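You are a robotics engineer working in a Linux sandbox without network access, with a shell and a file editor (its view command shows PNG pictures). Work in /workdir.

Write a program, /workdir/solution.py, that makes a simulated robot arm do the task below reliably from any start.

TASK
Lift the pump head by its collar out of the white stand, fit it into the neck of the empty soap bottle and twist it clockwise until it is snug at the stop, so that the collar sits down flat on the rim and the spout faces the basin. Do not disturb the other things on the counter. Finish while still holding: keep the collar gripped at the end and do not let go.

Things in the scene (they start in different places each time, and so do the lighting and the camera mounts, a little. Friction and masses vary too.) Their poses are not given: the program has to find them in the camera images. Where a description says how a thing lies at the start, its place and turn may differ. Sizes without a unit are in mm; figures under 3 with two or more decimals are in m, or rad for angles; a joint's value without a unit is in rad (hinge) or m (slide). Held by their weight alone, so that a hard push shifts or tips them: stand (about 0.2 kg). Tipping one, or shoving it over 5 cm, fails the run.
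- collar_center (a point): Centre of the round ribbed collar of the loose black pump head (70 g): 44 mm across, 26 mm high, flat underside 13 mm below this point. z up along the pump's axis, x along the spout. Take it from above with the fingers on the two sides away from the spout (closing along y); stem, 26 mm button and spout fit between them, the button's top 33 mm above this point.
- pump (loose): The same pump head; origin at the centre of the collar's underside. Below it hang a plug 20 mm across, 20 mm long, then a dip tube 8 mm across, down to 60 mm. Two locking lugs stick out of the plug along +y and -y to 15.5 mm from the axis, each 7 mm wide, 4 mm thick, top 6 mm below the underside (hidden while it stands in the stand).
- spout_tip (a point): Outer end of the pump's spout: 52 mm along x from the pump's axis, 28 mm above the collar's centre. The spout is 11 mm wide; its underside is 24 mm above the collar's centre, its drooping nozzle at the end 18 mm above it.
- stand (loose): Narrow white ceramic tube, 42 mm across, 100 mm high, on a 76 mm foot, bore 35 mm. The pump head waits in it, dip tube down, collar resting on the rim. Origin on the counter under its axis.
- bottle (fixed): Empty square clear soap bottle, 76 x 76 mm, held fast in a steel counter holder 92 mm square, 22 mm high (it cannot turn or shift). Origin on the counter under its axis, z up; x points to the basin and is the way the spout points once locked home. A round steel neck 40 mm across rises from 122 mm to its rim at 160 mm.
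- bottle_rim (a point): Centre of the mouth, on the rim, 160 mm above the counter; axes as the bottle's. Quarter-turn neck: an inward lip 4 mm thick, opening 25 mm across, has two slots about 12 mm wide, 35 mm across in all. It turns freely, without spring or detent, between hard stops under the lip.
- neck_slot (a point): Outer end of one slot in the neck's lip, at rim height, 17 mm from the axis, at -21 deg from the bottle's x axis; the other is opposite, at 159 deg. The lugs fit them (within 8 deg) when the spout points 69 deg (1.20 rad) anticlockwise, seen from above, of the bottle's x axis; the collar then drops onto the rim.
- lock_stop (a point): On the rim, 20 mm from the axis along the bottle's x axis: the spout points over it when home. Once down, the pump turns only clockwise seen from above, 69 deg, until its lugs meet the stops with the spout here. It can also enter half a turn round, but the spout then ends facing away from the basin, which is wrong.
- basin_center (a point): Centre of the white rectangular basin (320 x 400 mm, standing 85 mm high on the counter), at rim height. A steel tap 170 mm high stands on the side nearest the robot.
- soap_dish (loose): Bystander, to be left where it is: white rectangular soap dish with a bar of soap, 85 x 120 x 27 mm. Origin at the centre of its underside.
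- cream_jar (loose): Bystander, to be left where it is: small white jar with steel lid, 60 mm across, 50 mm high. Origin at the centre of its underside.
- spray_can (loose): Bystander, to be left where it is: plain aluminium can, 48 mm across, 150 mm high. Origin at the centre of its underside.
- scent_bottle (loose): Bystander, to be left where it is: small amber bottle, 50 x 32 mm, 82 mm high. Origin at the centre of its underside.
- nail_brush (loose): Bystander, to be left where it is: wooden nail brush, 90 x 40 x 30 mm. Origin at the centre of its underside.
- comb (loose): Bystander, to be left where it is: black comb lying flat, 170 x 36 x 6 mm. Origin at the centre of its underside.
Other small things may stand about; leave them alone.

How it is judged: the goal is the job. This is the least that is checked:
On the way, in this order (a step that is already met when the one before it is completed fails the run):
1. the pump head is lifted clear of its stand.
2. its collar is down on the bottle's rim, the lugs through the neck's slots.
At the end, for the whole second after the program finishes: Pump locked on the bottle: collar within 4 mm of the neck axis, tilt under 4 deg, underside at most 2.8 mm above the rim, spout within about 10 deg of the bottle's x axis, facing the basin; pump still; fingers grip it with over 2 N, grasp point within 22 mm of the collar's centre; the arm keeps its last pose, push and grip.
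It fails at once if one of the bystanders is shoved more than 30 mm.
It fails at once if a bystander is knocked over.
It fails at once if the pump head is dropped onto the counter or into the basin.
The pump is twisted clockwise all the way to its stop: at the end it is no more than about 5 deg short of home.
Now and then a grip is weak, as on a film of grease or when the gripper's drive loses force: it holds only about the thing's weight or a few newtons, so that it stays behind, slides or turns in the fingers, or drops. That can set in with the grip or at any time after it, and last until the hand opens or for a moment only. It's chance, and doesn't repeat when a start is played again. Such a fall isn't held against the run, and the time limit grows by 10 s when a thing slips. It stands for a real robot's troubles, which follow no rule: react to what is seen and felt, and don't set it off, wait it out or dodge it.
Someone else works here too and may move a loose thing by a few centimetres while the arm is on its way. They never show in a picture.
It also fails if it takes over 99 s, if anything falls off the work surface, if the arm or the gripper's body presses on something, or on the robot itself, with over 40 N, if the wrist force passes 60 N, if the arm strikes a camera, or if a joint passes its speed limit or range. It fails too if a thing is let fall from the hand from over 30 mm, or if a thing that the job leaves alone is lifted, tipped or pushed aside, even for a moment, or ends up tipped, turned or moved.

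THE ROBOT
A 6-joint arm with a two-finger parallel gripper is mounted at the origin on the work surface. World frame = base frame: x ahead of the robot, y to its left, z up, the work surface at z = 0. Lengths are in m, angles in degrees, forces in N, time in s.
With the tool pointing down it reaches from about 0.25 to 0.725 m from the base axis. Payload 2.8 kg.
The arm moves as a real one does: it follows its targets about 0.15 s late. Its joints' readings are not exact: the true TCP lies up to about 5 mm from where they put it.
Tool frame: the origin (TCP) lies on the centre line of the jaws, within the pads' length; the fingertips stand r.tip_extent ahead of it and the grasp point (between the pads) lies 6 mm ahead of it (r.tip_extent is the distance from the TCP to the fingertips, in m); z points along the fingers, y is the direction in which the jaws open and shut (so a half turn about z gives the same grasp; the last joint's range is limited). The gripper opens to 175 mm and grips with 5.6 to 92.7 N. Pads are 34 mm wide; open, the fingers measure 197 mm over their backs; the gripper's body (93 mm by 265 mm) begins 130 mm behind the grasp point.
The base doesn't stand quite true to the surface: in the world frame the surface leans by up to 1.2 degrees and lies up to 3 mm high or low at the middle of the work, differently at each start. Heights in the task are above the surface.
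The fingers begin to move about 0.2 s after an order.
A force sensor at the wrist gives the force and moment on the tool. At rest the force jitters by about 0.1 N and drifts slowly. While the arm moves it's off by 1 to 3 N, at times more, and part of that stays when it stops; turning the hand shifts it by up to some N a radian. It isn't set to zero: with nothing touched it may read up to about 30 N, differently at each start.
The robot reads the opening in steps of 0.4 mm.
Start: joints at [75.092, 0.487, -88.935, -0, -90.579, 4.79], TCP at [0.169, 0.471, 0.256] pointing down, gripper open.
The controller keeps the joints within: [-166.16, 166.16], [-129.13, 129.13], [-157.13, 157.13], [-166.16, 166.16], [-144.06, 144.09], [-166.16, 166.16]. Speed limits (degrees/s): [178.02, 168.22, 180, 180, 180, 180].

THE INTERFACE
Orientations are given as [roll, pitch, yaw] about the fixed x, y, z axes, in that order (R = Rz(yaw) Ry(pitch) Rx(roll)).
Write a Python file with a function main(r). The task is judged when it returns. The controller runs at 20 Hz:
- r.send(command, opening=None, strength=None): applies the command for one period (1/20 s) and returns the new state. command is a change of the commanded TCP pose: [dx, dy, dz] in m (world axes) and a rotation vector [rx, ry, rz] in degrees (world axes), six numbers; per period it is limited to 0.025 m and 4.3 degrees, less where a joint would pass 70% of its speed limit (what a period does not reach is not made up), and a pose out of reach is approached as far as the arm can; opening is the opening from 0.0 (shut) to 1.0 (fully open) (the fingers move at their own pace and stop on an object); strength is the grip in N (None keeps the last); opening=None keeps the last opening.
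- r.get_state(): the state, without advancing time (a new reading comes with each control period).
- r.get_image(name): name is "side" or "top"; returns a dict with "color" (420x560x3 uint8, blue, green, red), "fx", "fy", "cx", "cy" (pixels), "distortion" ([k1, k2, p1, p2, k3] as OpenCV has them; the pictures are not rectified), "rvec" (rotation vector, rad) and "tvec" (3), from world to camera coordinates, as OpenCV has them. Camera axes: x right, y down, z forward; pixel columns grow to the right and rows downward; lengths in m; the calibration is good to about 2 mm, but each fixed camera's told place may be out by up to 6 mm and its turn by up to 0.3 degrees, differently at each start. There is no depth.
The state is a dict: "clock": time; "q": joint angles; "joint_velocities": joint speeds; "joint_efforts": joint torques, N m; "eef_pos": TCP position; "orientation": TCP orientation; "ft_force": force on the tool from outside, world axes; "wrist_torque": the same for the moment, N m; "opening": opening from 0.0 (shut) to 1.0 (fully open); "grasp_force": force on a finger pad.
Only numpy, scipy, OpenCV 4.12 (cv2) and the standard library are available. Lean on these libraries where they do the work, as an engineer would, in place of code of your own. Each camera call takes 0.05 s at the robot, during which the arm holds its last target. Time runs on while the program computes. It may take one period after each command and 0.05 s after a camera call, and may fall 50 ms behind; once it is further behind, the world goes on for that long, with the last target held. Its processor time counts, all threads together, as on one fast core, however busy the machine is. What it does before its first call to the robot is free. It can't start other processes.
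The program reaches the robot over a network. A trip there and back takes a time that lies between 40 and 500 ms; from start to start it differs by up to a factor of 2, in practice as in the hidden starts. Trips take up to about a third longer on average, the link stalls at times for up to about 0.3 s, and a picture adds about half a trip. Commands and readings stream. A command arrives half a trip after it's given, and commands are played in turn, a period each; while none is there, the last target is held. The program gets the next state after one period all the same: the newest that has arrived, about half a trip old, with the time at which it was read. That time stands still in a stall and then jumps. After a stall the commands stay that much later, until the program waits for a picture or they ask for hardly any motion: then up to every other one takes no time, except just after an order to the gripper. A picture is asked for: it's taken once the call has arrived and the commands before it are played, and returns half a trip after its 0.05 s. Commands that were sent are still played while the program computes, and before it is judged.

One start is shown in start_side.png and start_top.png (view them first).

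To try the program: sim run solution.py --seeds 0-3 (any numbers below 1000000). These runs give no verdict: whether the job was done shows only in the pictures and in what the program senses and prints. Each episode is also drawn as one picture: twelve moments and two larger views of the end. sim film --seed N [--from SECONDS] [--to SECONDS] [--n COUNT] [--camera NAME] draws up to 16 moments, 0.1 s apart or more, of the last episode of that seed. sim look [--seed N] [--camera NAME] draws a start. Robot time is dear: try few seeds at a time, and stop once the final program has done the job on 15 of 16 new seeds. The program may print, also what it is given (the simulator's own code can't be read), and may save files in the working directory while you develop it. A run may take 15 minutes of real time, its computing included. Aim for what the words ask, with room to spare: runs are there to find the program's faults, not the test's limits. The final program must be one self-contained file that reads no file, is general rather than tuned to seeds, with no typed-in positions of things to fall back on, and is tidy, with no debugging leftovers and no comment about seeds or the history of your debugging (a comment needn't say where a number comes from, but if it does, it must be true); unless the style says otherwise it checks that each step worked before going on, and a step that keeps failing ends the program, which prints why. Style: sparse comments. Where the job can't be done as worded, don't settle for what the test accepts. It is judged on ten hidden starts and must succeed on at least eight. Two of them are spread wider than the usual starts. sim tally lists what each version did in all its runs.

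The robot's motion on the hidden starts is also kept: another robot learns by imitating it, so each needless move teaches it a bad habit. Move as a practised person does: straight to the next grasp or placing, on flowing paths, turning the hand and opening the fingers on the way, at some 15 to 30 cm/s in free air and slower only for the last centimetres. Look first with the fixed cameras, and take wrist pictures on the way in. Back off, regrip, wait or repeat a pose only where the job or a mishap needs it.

View /workdir/start_side.png

View /workdir/start_top.png

```bash
cd /workdir; ls -la; sim --help; nproc; python3 -c "import cv2,scipy,numpy;print(cv2.__version__,scipy.__version__,numpy.__version__)"; python3 -c "import matplotlib"
```

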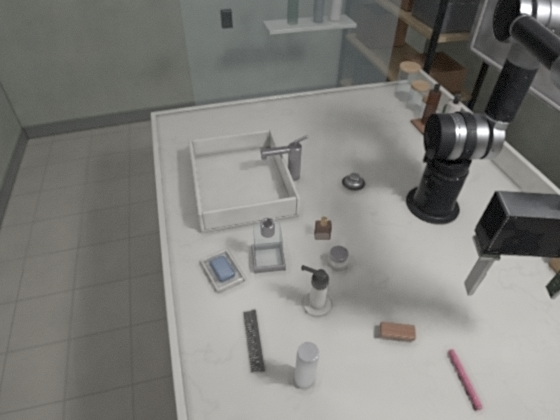

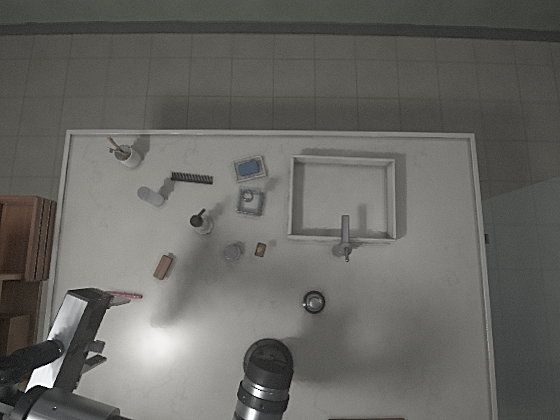

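```text
total 592
drwxr-xr-x  3 agent agent   4096 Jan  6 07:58 .
drwxr-xr-x 23 root  root    4096 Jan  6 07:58 ..
drwxr-xr-x  2 agent agent   4096 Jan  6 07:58 pics
-rw-r--r--  1 agent agent 279489 Jan  1  1970 start_side.png
-rw-r--r--  1 agent agent 308438 Jan  1  1970 start_top.png
usage: sim [-h] {run,look,film,tally} ...

positional arguments:
  {run,look,film,tally}

options:
  -h, --help            show this help message and exit
4
4.12.0 1.16.1 2.3.5
Traceback (most recent call last):
  File "<string>", line 1, in <module>
    import matplotlib
ModuleNotFoundError: No module named 'matplotlib'
```

```bash
cd /workdir; for c in run look film tally; do sim $c --help; done; ls pics; cat > grab.py <<'E'
import pickle,numpy as np,time
def main(r):
    s=r.get_state(); print(s, r.tip_extent, [a for a in dir(r) if not a.startswith('_')])
    d={n:r.get_image(n) for n in('side','top')}
    d['side2']=r.get_image('side');d['top2']=r.get_image('top')
    for n in ('side','top'):
        print({k:v for k,v in d[n].items() if k!='color'})
    print(r.get_state())
    import os
    os.makedirs('data',exist_ok=True)
    pickle.dump(d,open('data/%.4f_%.4f.pkl'%tuple(np.ravel(d['top']['tvec'])[:2]),'wb'))
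E
sim run grab.py --seeds 0-1; ls data pics
```

```text
usage: sim run [-h] [--seeds SEEDS] [--film] program

positional arguments:
  program

options:
  -h, --help     show this help message and exit
  --seeds SEEDS
  --film
usage: sim look [-h] [--seed SEED] [--camera CAMERA]

options:
  -h, --help       show this help message and exit
  --seed SEED
  --camera CAMERA
usage: sim film [-h] [--seed SEED] [--from START] [--to STOP] [--n N]
                [--camera CAMERA]

options:
  -h, --help       show this help message and exit
  --seed SEED
  --from START
  --to STOP
  --n N
  --camera CAMERA
usage: sim tally [-h] [program]

positional arguments:
  program

options:
  -h, --help  show this help message and exit
seed 0: ran (4.17 s)
  peaks (forces smoothed over 0.04 s; joint_speed as a share of its limit): {'wrist_N': 0.03, 'joint_speed': 0.0}
  printed:
    {'clock': 0.0, 'q': array([ 7.50910602e+01,  5.11296916e-01, -8.89787597e+01,  6.68742899e-03,
           -9.05782272e+01,  4.78779737e+00]), 'joint_velocities': array([ 0.01831974, -0.01485528, -0.02629992, -0.02509916, -0.06854435,
            0.02078117]), 'joint_efforts': array([-2.26343038e-02, -3.44250680e+01,  2.55731566e+01, -1.21017539e+00,
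           -9.17421112e-02,  3.76404615e-03]), 'eef_pos': array([0.16842238, 0.47044629, 0.25491852]), 'orientation': array([-1.79999036e+02,  6.86036747e-02,  7.03033269e+01]), 'ft_force': array([  4.41157957,   8.51597545, -14.26661353]), 'wrist_torque': array([ 0.21377065, -0.26604927, -0.09160099]), 'grasp_force': 0.0, 'opening': 0.9991997256202126} 0.017 ['Unreachable', 'get_image', 'get_state', 'send', 'tip_extent']
    {'fx': 391.6284030550308, 'fy': 391.6284030550308, 'cx': 283.49635858403946, 'cy': 207.59449093136007, 'distortion': array([-0.07763564,  0.        ,  0.        ,  0.        ,  0.        ]), 'rvec': array([ 0.3518039 ,  2.76596605, -1.16552067]), 'tvec': array([0.53340973, 0.01654032, 1.306319  ])}
    {'fx': 323.37804259504503, 'fy': 323.37804259504503, 'cx': 280.0119556540426, 'cy': 211.75824311836092, 'distortion': array([-0.0347987,  0.       ,  0.       ,  0.       ,  0.       ]), 'rvec': array([ 2.13223317, -2.14936785,  0.14885192]), 'tvec': array([-0.03082429,  0.55607918,  1.178752  ])}
    {'clock': 2.6417, 'q': array([ 7.50922939e+01,  5.12109714e-01, -8.89795945e+01,  6.17480172e-03,
           -9.05779654e+01,  4.78989713e+00]), 'joint_velocities': array([ 0.02739965, -0.00604697, -0.01061532, -0.00697064,  0.01508084,
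            0.00837538]), 'joint_efforts': array([-3.15689884e-02, -3.84743381e+01,  2.55689133e+01, -1.19440661e+00,
           -8.28621025e-02, -3.19828274e-03]), 'eef_pos': array([0.16841451, 0.47044484, 0.25490469]), 'orientation': array([-1.79999665e+02,  6.99419543e-02,  7.03024555e+01]), 'ft_force': array([  4.44049128,   8.59171845, -14.39921737]), 'wrist_torque': array([ 0.2181112 , -0.26502143, -0.08761713]), 'grasp_force': 0.0, 'opening': 0.9991997256202126}
seed 1: ran (4.48 s)
  peaks (forces smoothed over 0.04 s; joint_speed as a share of its limit): {'wrist_N': 0.03, 'joint_speed': 0.0}
  printed:
    {'clock': 0.0, 'q': array([ 7.50924363e+01,  5.11603895e-01, -8.89802196e+01,  6.02682776e-03,
           -9.05785282e+01,  4.79043181e+00]), 'joint_velocities': array([-0.01098983, -0.00229349, -0.04176261, -0.0014665 , -0.01279208,
            0.03349096]), 'joint_efforts': array([-4.43392394e-01, -3.36210538e+01,  2.56472816e+01, -1.26868454e+00,
           -4.96783594e-03,  8.65837079e-03]), 'eef_pos': array([0.16841232, 0.47043752, 0.25490383]), 'orientation': array([-1.79999870e+02,  7.06092143e-02,  7.03020617e+01]), 'ft_force': array([ 1.27836969, -8.0922048 , -3.67812901]), 'wrist_torque': array([-0.08149553,  0.0363709 , -0.09268628]), 'grasp_force': 0.0, 'opening': 0.9991997256202126} 0.017 ['Unreachable', 'get_image', 'get_state', 'send', 'tip_extent']
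    {'fx': 391.6284030550308, 'fy': 391.6284030550308, 'cx': 283.49635858403946, 'cy': 207.59449093136007, 'distortion': array([-0.07763564,  0.        ,  0.        ,  0.        ,  0.        ]), 'rvec': array([ 0.41044522,  2.75519667, -1.18086533]), 'tvec': array([ 0.52573394, -0.01237662,  1.33137002])}
    {'fx': 323.37804259504503, 'fy': 323.37804259504503, 'cx': 280.0119556540426, 'cy': 211.75824311836092, 'distortion': array([-0.0347987,  0.       ,  0.       ,  0.       ,  0.       ]), 'rvec': array([ 2.12651737, -2.16985648,  0.14968257]), 'tvec': array([-0.00858199,  0.55334889,  1.2029945 ])}
    {'clock': 2.9417, 'q': array([ 7.50906185e+01,  5.10371414e-01, -8.89794705e+01,  7.04381691e-03,
           -9.05787015e+01,  4.79009294e+00]), 'joint_velocities': array([ 0.02121075,  0.01320797, -0.01426446, -0.00517677,  0.03562422,
            0.00923776]), 'joint_efforts': array([-4.52265172e-01, -3.75682929e+01,  2.56285829e+01, -1.26140724e+00,
           -9.00896452e-03,  3.70906807e-03]), 'eef_pos': array([0.16842174, 0.47043841, 0.25492011]), 'orientation': array([-1.79998705e+02,  6.88921779e-02,  7.03005933e+01]), 'ft_force': array([ 1.16495772, -8.07465593, -3.60576134]), 'wrist_torque': array([-0.10366552,  0.03378854, -0.0960874 ]), 'grasp_force': 0.0, 'opening': 0.9991997256202126}
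2 run
data:
-0.0086_0.5533.pkl
-0.0308_0.5561.pkl

pics:
```

```bash
cd /workdir; sim look --seed 2; sim look --seed 2 --camera foo; sim look --seed 2 --camera top; ls -la pics; cat > v.py <<'E'
import pickle,glob,cv2,numpy as np
for i,f in enumerate(sorted(glob.glob('data/*.pkl'))):
    d=pickle.load(open(f,'rb'))
    for n in('side','top'):
        R=cv2.Rodrigues(d[n]['rvec'])[0];print(n,-R.T@d[n]['tvec'],R[2], np.std(d[n]['color'].astype(float)-d[n+'2']['color'])/1.414)
    a=cv2.resize(d['side']['color'][170:400,170:400],None,fx=4,fy=4,interpolation=cv2.INTER_CUBIC)
    b=cv2.resize(d['top']['color'][130:314,120:304],None,fx=5,fy=5,interpolation=cv2.INTER_CUBIC)
    cv2.imwrite(f'z{i}.png',np.hstack([a,b]))
E
python3 v.py
```

View /workdir/z0.png

View /workdir/z1.png

```text
picture: /workdir/pics/look_1.png
picture: /workdir/pics/look_3.png
total 584
drwxr-xr-x 2 agent agent   4096 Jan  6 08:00 .
drwxr-xr-x 4 agent agent   4096 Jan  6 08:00 ..
-rw-r--r-- 1 agent agent 271861 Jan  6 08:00 look_1.png
-rw-r--r-- 1 agent agent 313454 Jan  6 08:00 look_3.png
side [0.78627428 0.777249   0.90925917] [-0.21096509 -0.6927436  -0.68963761] 1.4627927272443755
top [ 0.37961438 -0.0192397   1.26845858] [ 1.39673837e-01 -4.05112651e-04 -9.90197483e-01] 2.4471059605734613
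side [0.77191749 0.75182492 0.91113749] [-0.19862821 -0.68958021 -0.69643806] 1.465645168034355
top [ 0.37655773 -0.04508733  1.24731787] [ 0.14697079  0.00804583 -0.98910811] 2.514919695880038
refused: cameras: side, top
```

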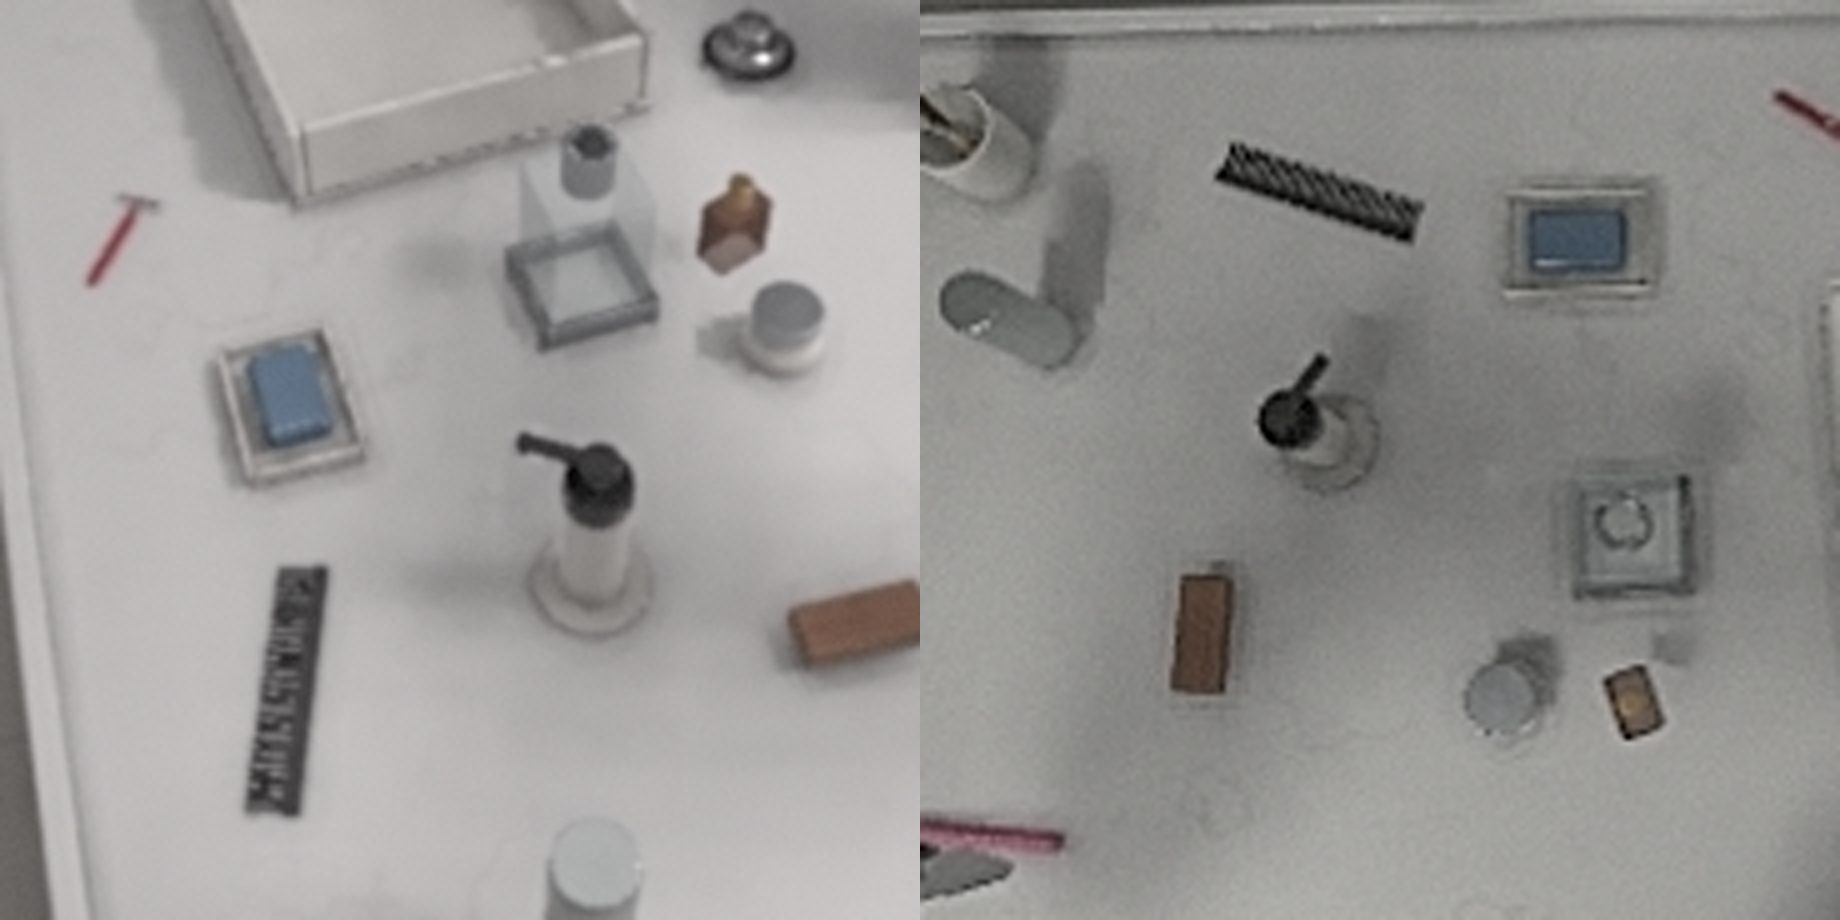

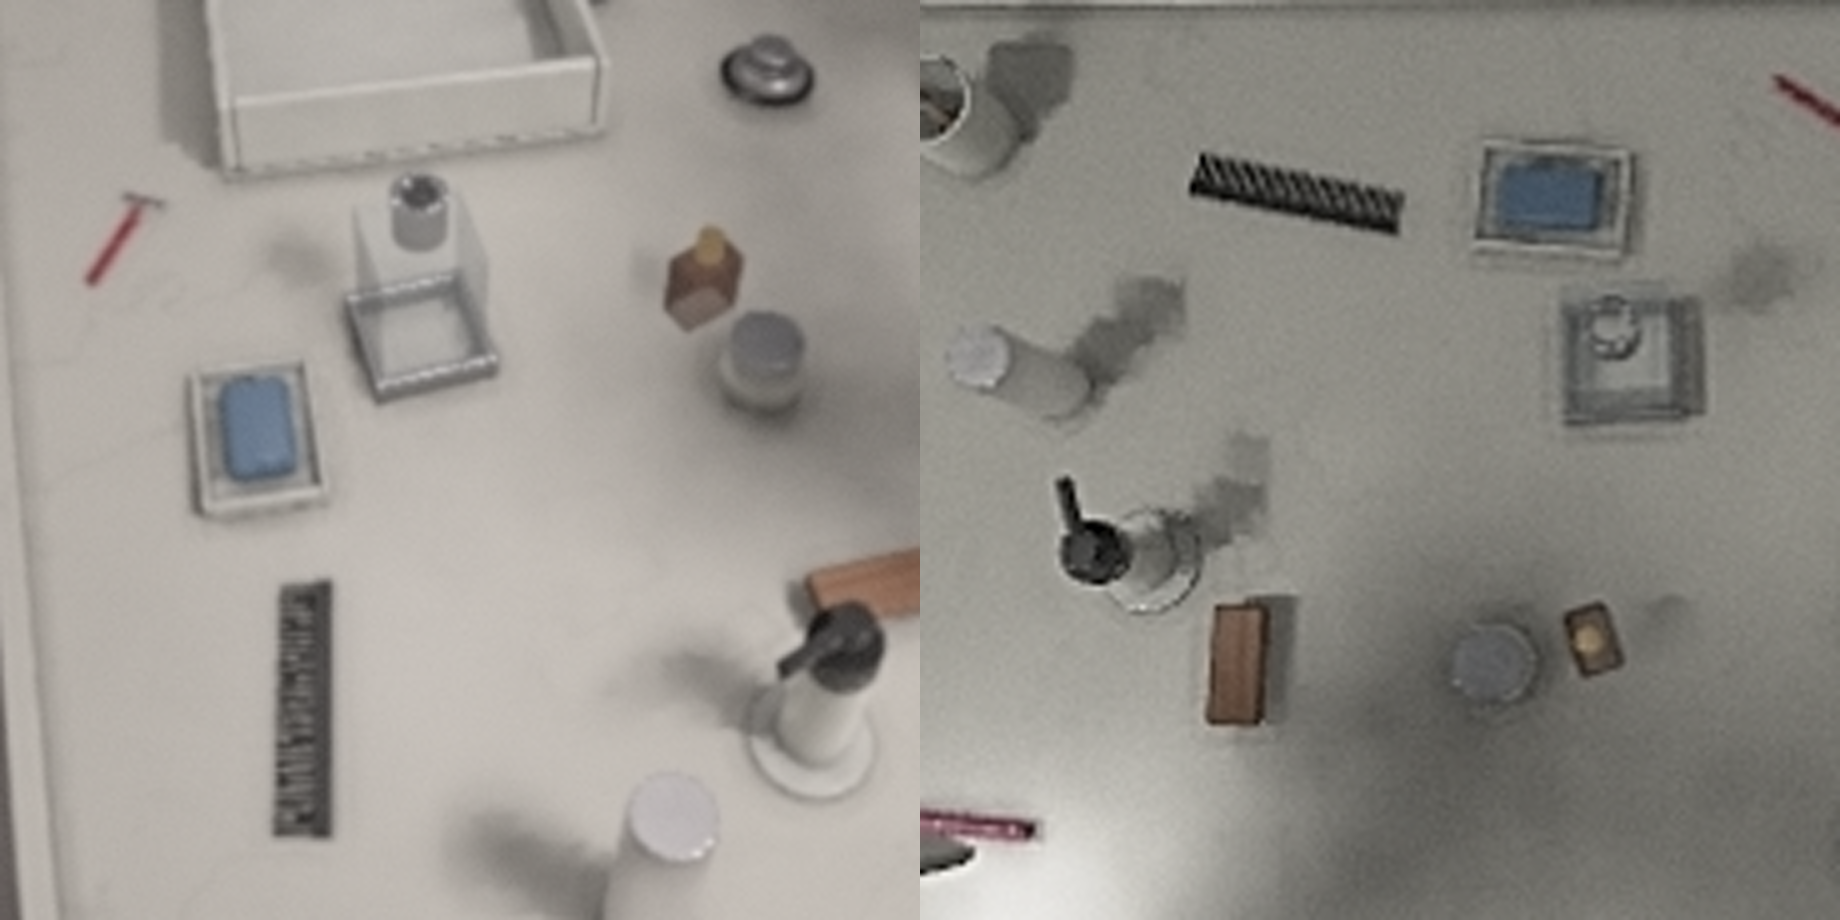

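```bash
cd /workdir; rm data/*; cat > grab.py <<'E'
import pickle,glob,os
def main(r):
    d={n:r.get_image(n) for n in('side','top')}
    k='%.4f_%.4f'%tuple(d['top']['tvec'][:2])
    pickle.dump(d,open('data/%s.pkl'%k,'wb')); print(k,r.get_state()['clock'])
E
sim run grab.py --seeds 0-23 | grep -v peaks > grab.log; python3 - <<'E'
import re,os
t=open('grab.log').read()
for s,k,c in re.findall(r'seed (\d+):.*\n.*printed:\n\s+(\S+) (\S+)',t):
    os.rename(f'data/{k}.pkl',f'data/s{int(s):03d}.pkl');print(s,c,end='; ')
import pickle,glob,cv2,numpy as np
D=[pickle.load(open(f,'rb')) for f in sorted(glob.glob('data/s*.pkl'))]
cv2.imwrite('tops.png',np.vstack([np.hstack([d['top']['color'][100:360,60:460] for d in D[i:i+4]]) for i in range(0,24,4)]))
cv2.imwrite('sides.png',np.vstack([np.hstack([d['side']['color'][110:420,130:480] for d in D[i:i+6]]) for i in range(0,24,6)]))
E
```

View /workdir/tops.png

View /workdir/sides.png

```text
0 1.3; 1 1.3667; 2 0.9083; 3 1.0583; 4 1.3583; 5 1.3667; 6 0.9083; 7 1.1417; 8 1.4917; 9 1.4167; 10 0.9083; 11 1.4167; 12 0.95; 13 0.9917; 14 1.425; 15 1.2417; 16 1.0917; 17 1.4; 18 1.125; 19 1.5; 20 1.0917; 21 1.1917; 22 0.95; 23 1.275;
```

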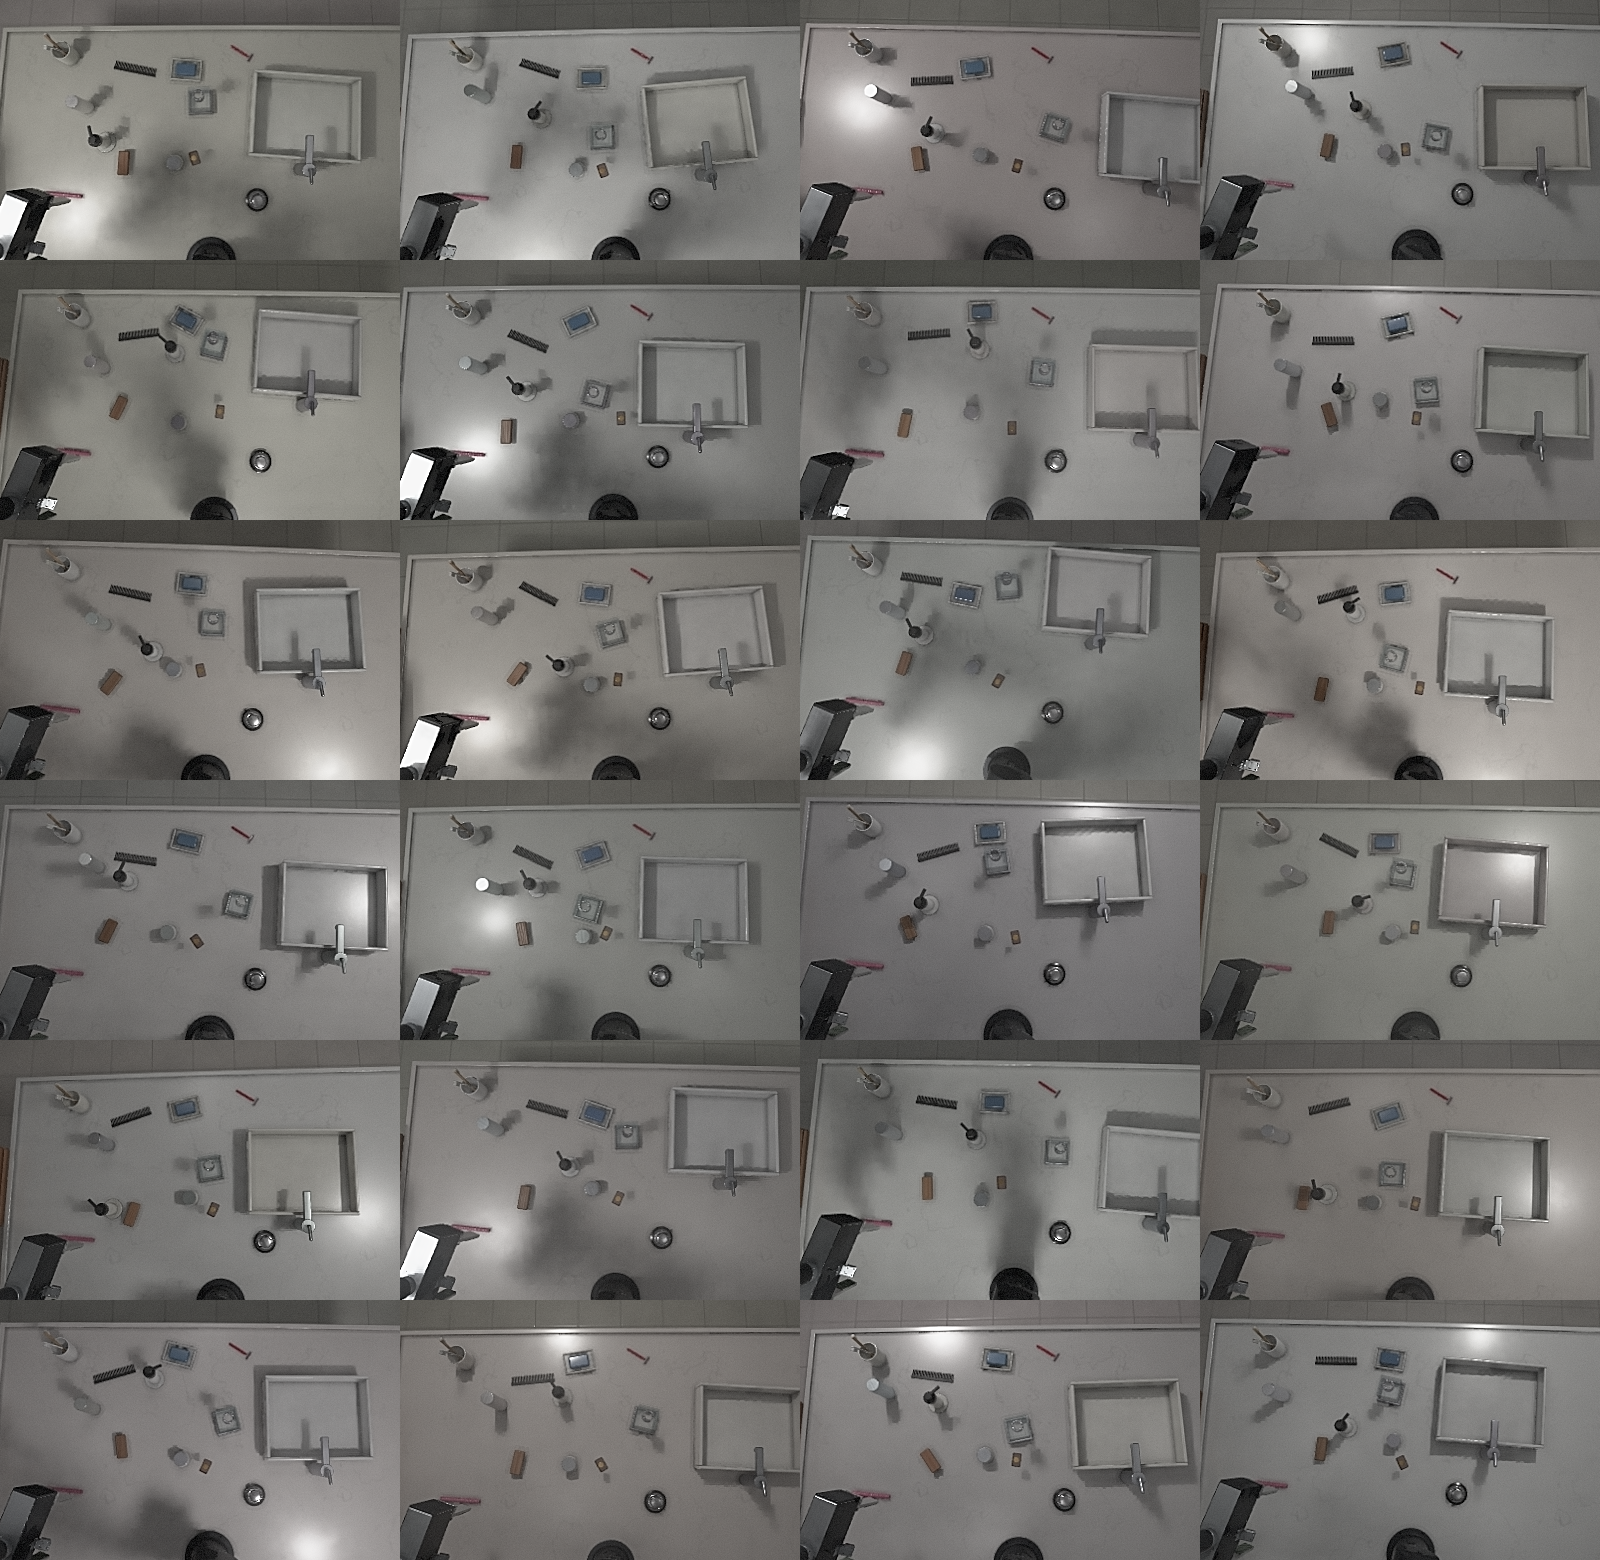

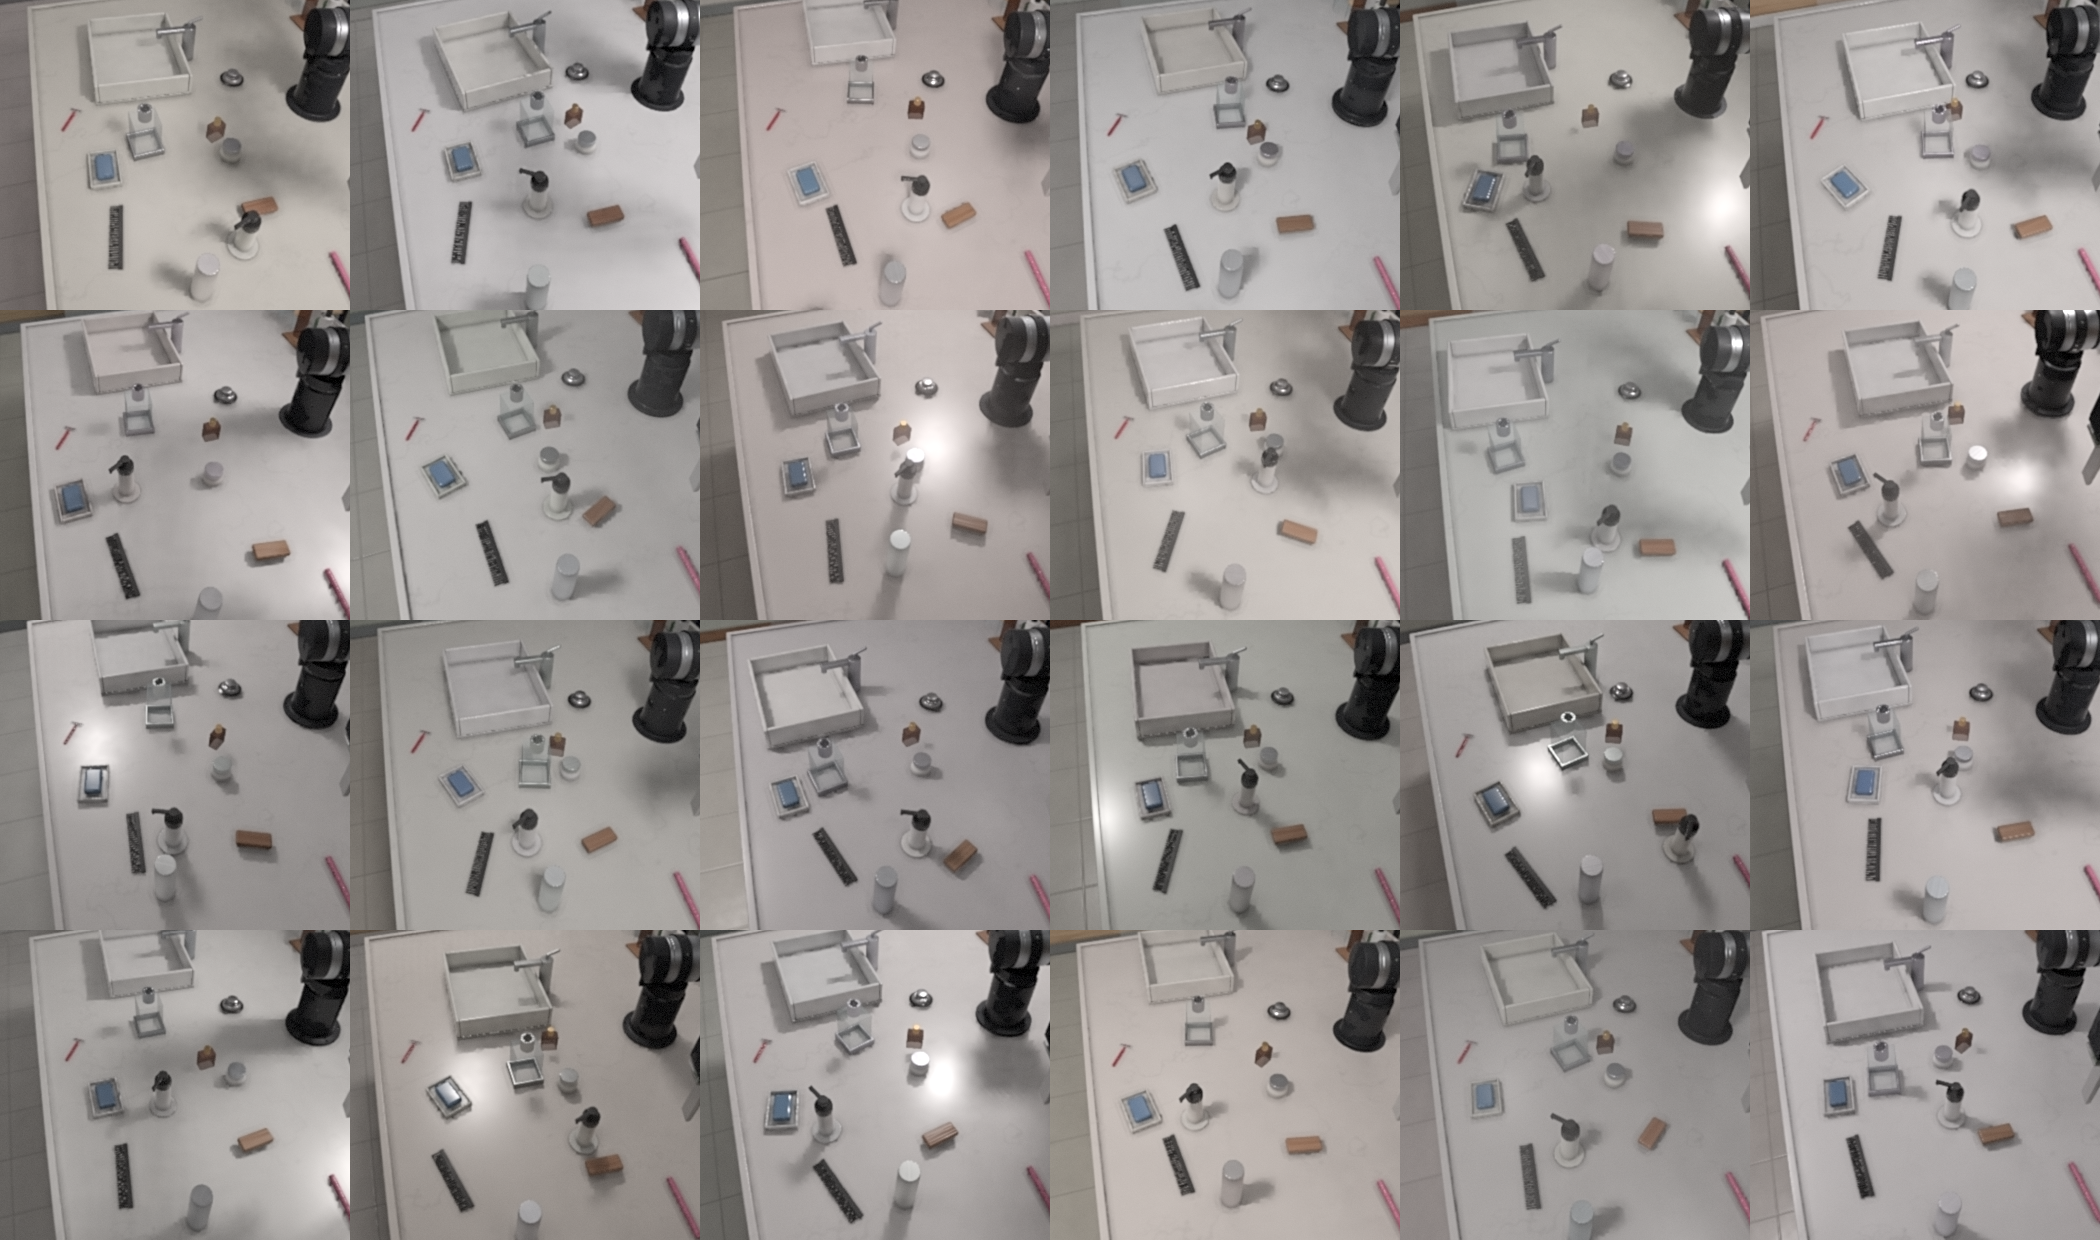

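```bash
cd /workdir; cat > vis0.py <<'E'
import pickle,glob,cv2,numpy as np,time
class View:
    def __init__(s,p):
        s.p=p;s.R=cv2.Rodrigues(np.asarray(p['rvec'],float))[0];s.t=np.ravel(p['tvec']);s.pos=-s.R.T@s.t
        s.g=cv2.cvtColor(p['color'],cv2.COLOR_BGR2GRAY).astype(np.float32)
        s.l=np.log(s.g+10)
    def px(s,P):
        c=P@s.R.T+s.t;u=c[...,:2]/c[...,2:];u=u*(1+s.p['distortion'][0]*(u*u).sum(-1,keepdims=True))
        return u*[s.p['fx'],s.p['fy']]+[s.p['cx'],s.p['cy']]
    def ortho(s,img,z):
        u=s.px(np.dstack([GX,GY,np.full_like(GX,z)])).astype(np.float32)
        return cv2.remap(img,u,None,cv2.INTER_LINEAR,borderMode=cv2.BORDER_REPLICATE)
st=.003
GX,GY=np.meshgrid(np.arange(.2,.8,st),np.arange(-.5,.55,st),indexing='ij')
def disk(a,b):
    y,x=np.mgrid[-25:26,-25:26]*st;r=np.hypot(x,y);k=((r>=a)&(r<b)).astype(np.float32);return k/k.sum()
def sq(a,b,th):
    y,x=np.mgrid[-25:26,-25:26]*st;c,s=np.cos(th),np.sin(th);r=np.maximum(abs(c*y+s*x),abs(-s*y+c*x));k=np.clip((r-a)/st+.5,0,1)*np.clip((b-r)/st+.5,0,1);return (k/k.sum()).astype(np.float32)
D=[pickle.load(open(f,'rb')) for f in sorted(glob.glob('data/s*.pkl'))]
if __name__=='__main__':
  A=[];B=[]
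  for d in D:
    V=[View(d[n]) for n in('side','top')]
    sc=np.minimum(*[cv2.filter2D(v.ortho(v.l,.118),-1,disk(.028,.04)-disk(0,.019)) for v in V])
    i=np.unravel_index(sc.argmax(),sc.shape);P=np.array([GX[i],GY[i],.118])
    O=[v.ortho(v.l,.015) for v in V]
    best=(-9,)
    for th in np.radians(np.arange(-45,45,7.5)):
        S=[np.minimum(cv2.filter2D(o,-1,sq(.053,.06,th)-sq(.038,.046,th)),cv2.filter2D(o,-1,sq(0.02,.03,th)-sq(.038,.046,th))) for o in O]
        s2=np.minimum(*S);j=np.unravel_index(s2.argmax(),sc.shape)
        if s2[j]>best[0]:best=(s2[j],GX[j],GY[j],np.degrees(th))
    print(P.round(3),sc.max().round(2),np.round(best,3))
    def crop(v,P,n,k):
        u=v.px(P);return cv2.resize(cv2.getRectSubPix(v.p['color'],(n,n),tuple(u.round())),None,fx=k,fy=k,interpolation=cv2.INTER_CUBIC)
    A.append(np.hstack([crop(v,P,45,5) for v in V]));B.append(np.hstack([crop(V[0],np.array([best[1],best[2],.08]),63,4),crop(V[1],np.array([best[1],best[2],.06]),42,6)]))
  for n,X in(('A',A),('B',B)):cv2.imwrite(n+'.png',np.vstack([np.hstack(X[i:i+4]) for i in range(0,24,4)]))
E
python3 vis0.py
```

View /workdir/A.png

View /workdir/B.png

```text
[0.443 0.4   0.118] 0.78 [0.188 0.599 0.043 0.   ]
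[0.545 0.289 0.118] 0.97 [0.207 0.461 0.049 0.   ]
[0.476 0.301 0.118] 0.77 [  0.154   0.203  -0.098 -30.   ]
[0.539 0.226 0.118] 0.96 [ 0.217  0.437 -0.065 -7.5  ]
[0.644 0.172 0.118] 0.64 [  0.192   0.674   0.016 -15.   ]
[0.476 0.325 0.118] 0.86 [  0.234   0.464   0.067 -15.   ]
[0.653 0.127 0.118] 0.68 [ 0.18   0.56  -0.119 -7.5  ]
[0.473 0.277 0.118] 0.73 [ 0.187  0.482 -0.032  7.5  ]
[0.476 0.223 0.118] 0.45 [ 0.268  0.593 -0.008  0.   ]
[0.44  0.205 0.118] 0.53 [0.108 0.218 0.544 0.   ]
[0.509 0.346 0.118] 0.55 [ 0.106  0.2   -0.17   0.   ]
[0.644 0.25  0.118] 0.59 [  0.137   0.461   0.097 -22.5  ]
[0.596 0.334 0.118] 0.89 [  0.216   0.503  -0.095 -15.   ]
[0.578 0.307 0.118] 0.63 [  0.163   0.482   0.1   -15.   ]
[0.476 0.328 0.118] 0.9 [0.238 0.647 0.067 7.5  ]
[0.494 0.217 0.118] 0.67 [ 0.208  0.608  0.07  -7.5  ]
[0.362 0.412 0.118] 0.94 [0.248 0.506 0.028 7.5  ]
[0.485 0.187 0.118] 0.67 [ 0.247  0.602 -0.032  0.   ]
[0.581 0.172 0.118] 0.95 [ 0.214  0.539 -0.149  0.   ]
[0.401 0.328 0.118] 0.64 [ 0.198  0.479  0.079 -7.5  ]
[0.677 0.22  0.118] 1.02 [ 0.263  0.515 -0.065 15.   ]
[0.635 0.184 0.118] 0.69 [  0.215   0.53   -0.131 -22.5  ]
[0.593 0.31  0.118] 0.61 [ 1.32e-01  4.82e-01 -2.00e-03  2.25e+01]
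[0.467 0.259 0.118] 1.01 [  0.27    0.611   0.094 -15.   ]
```

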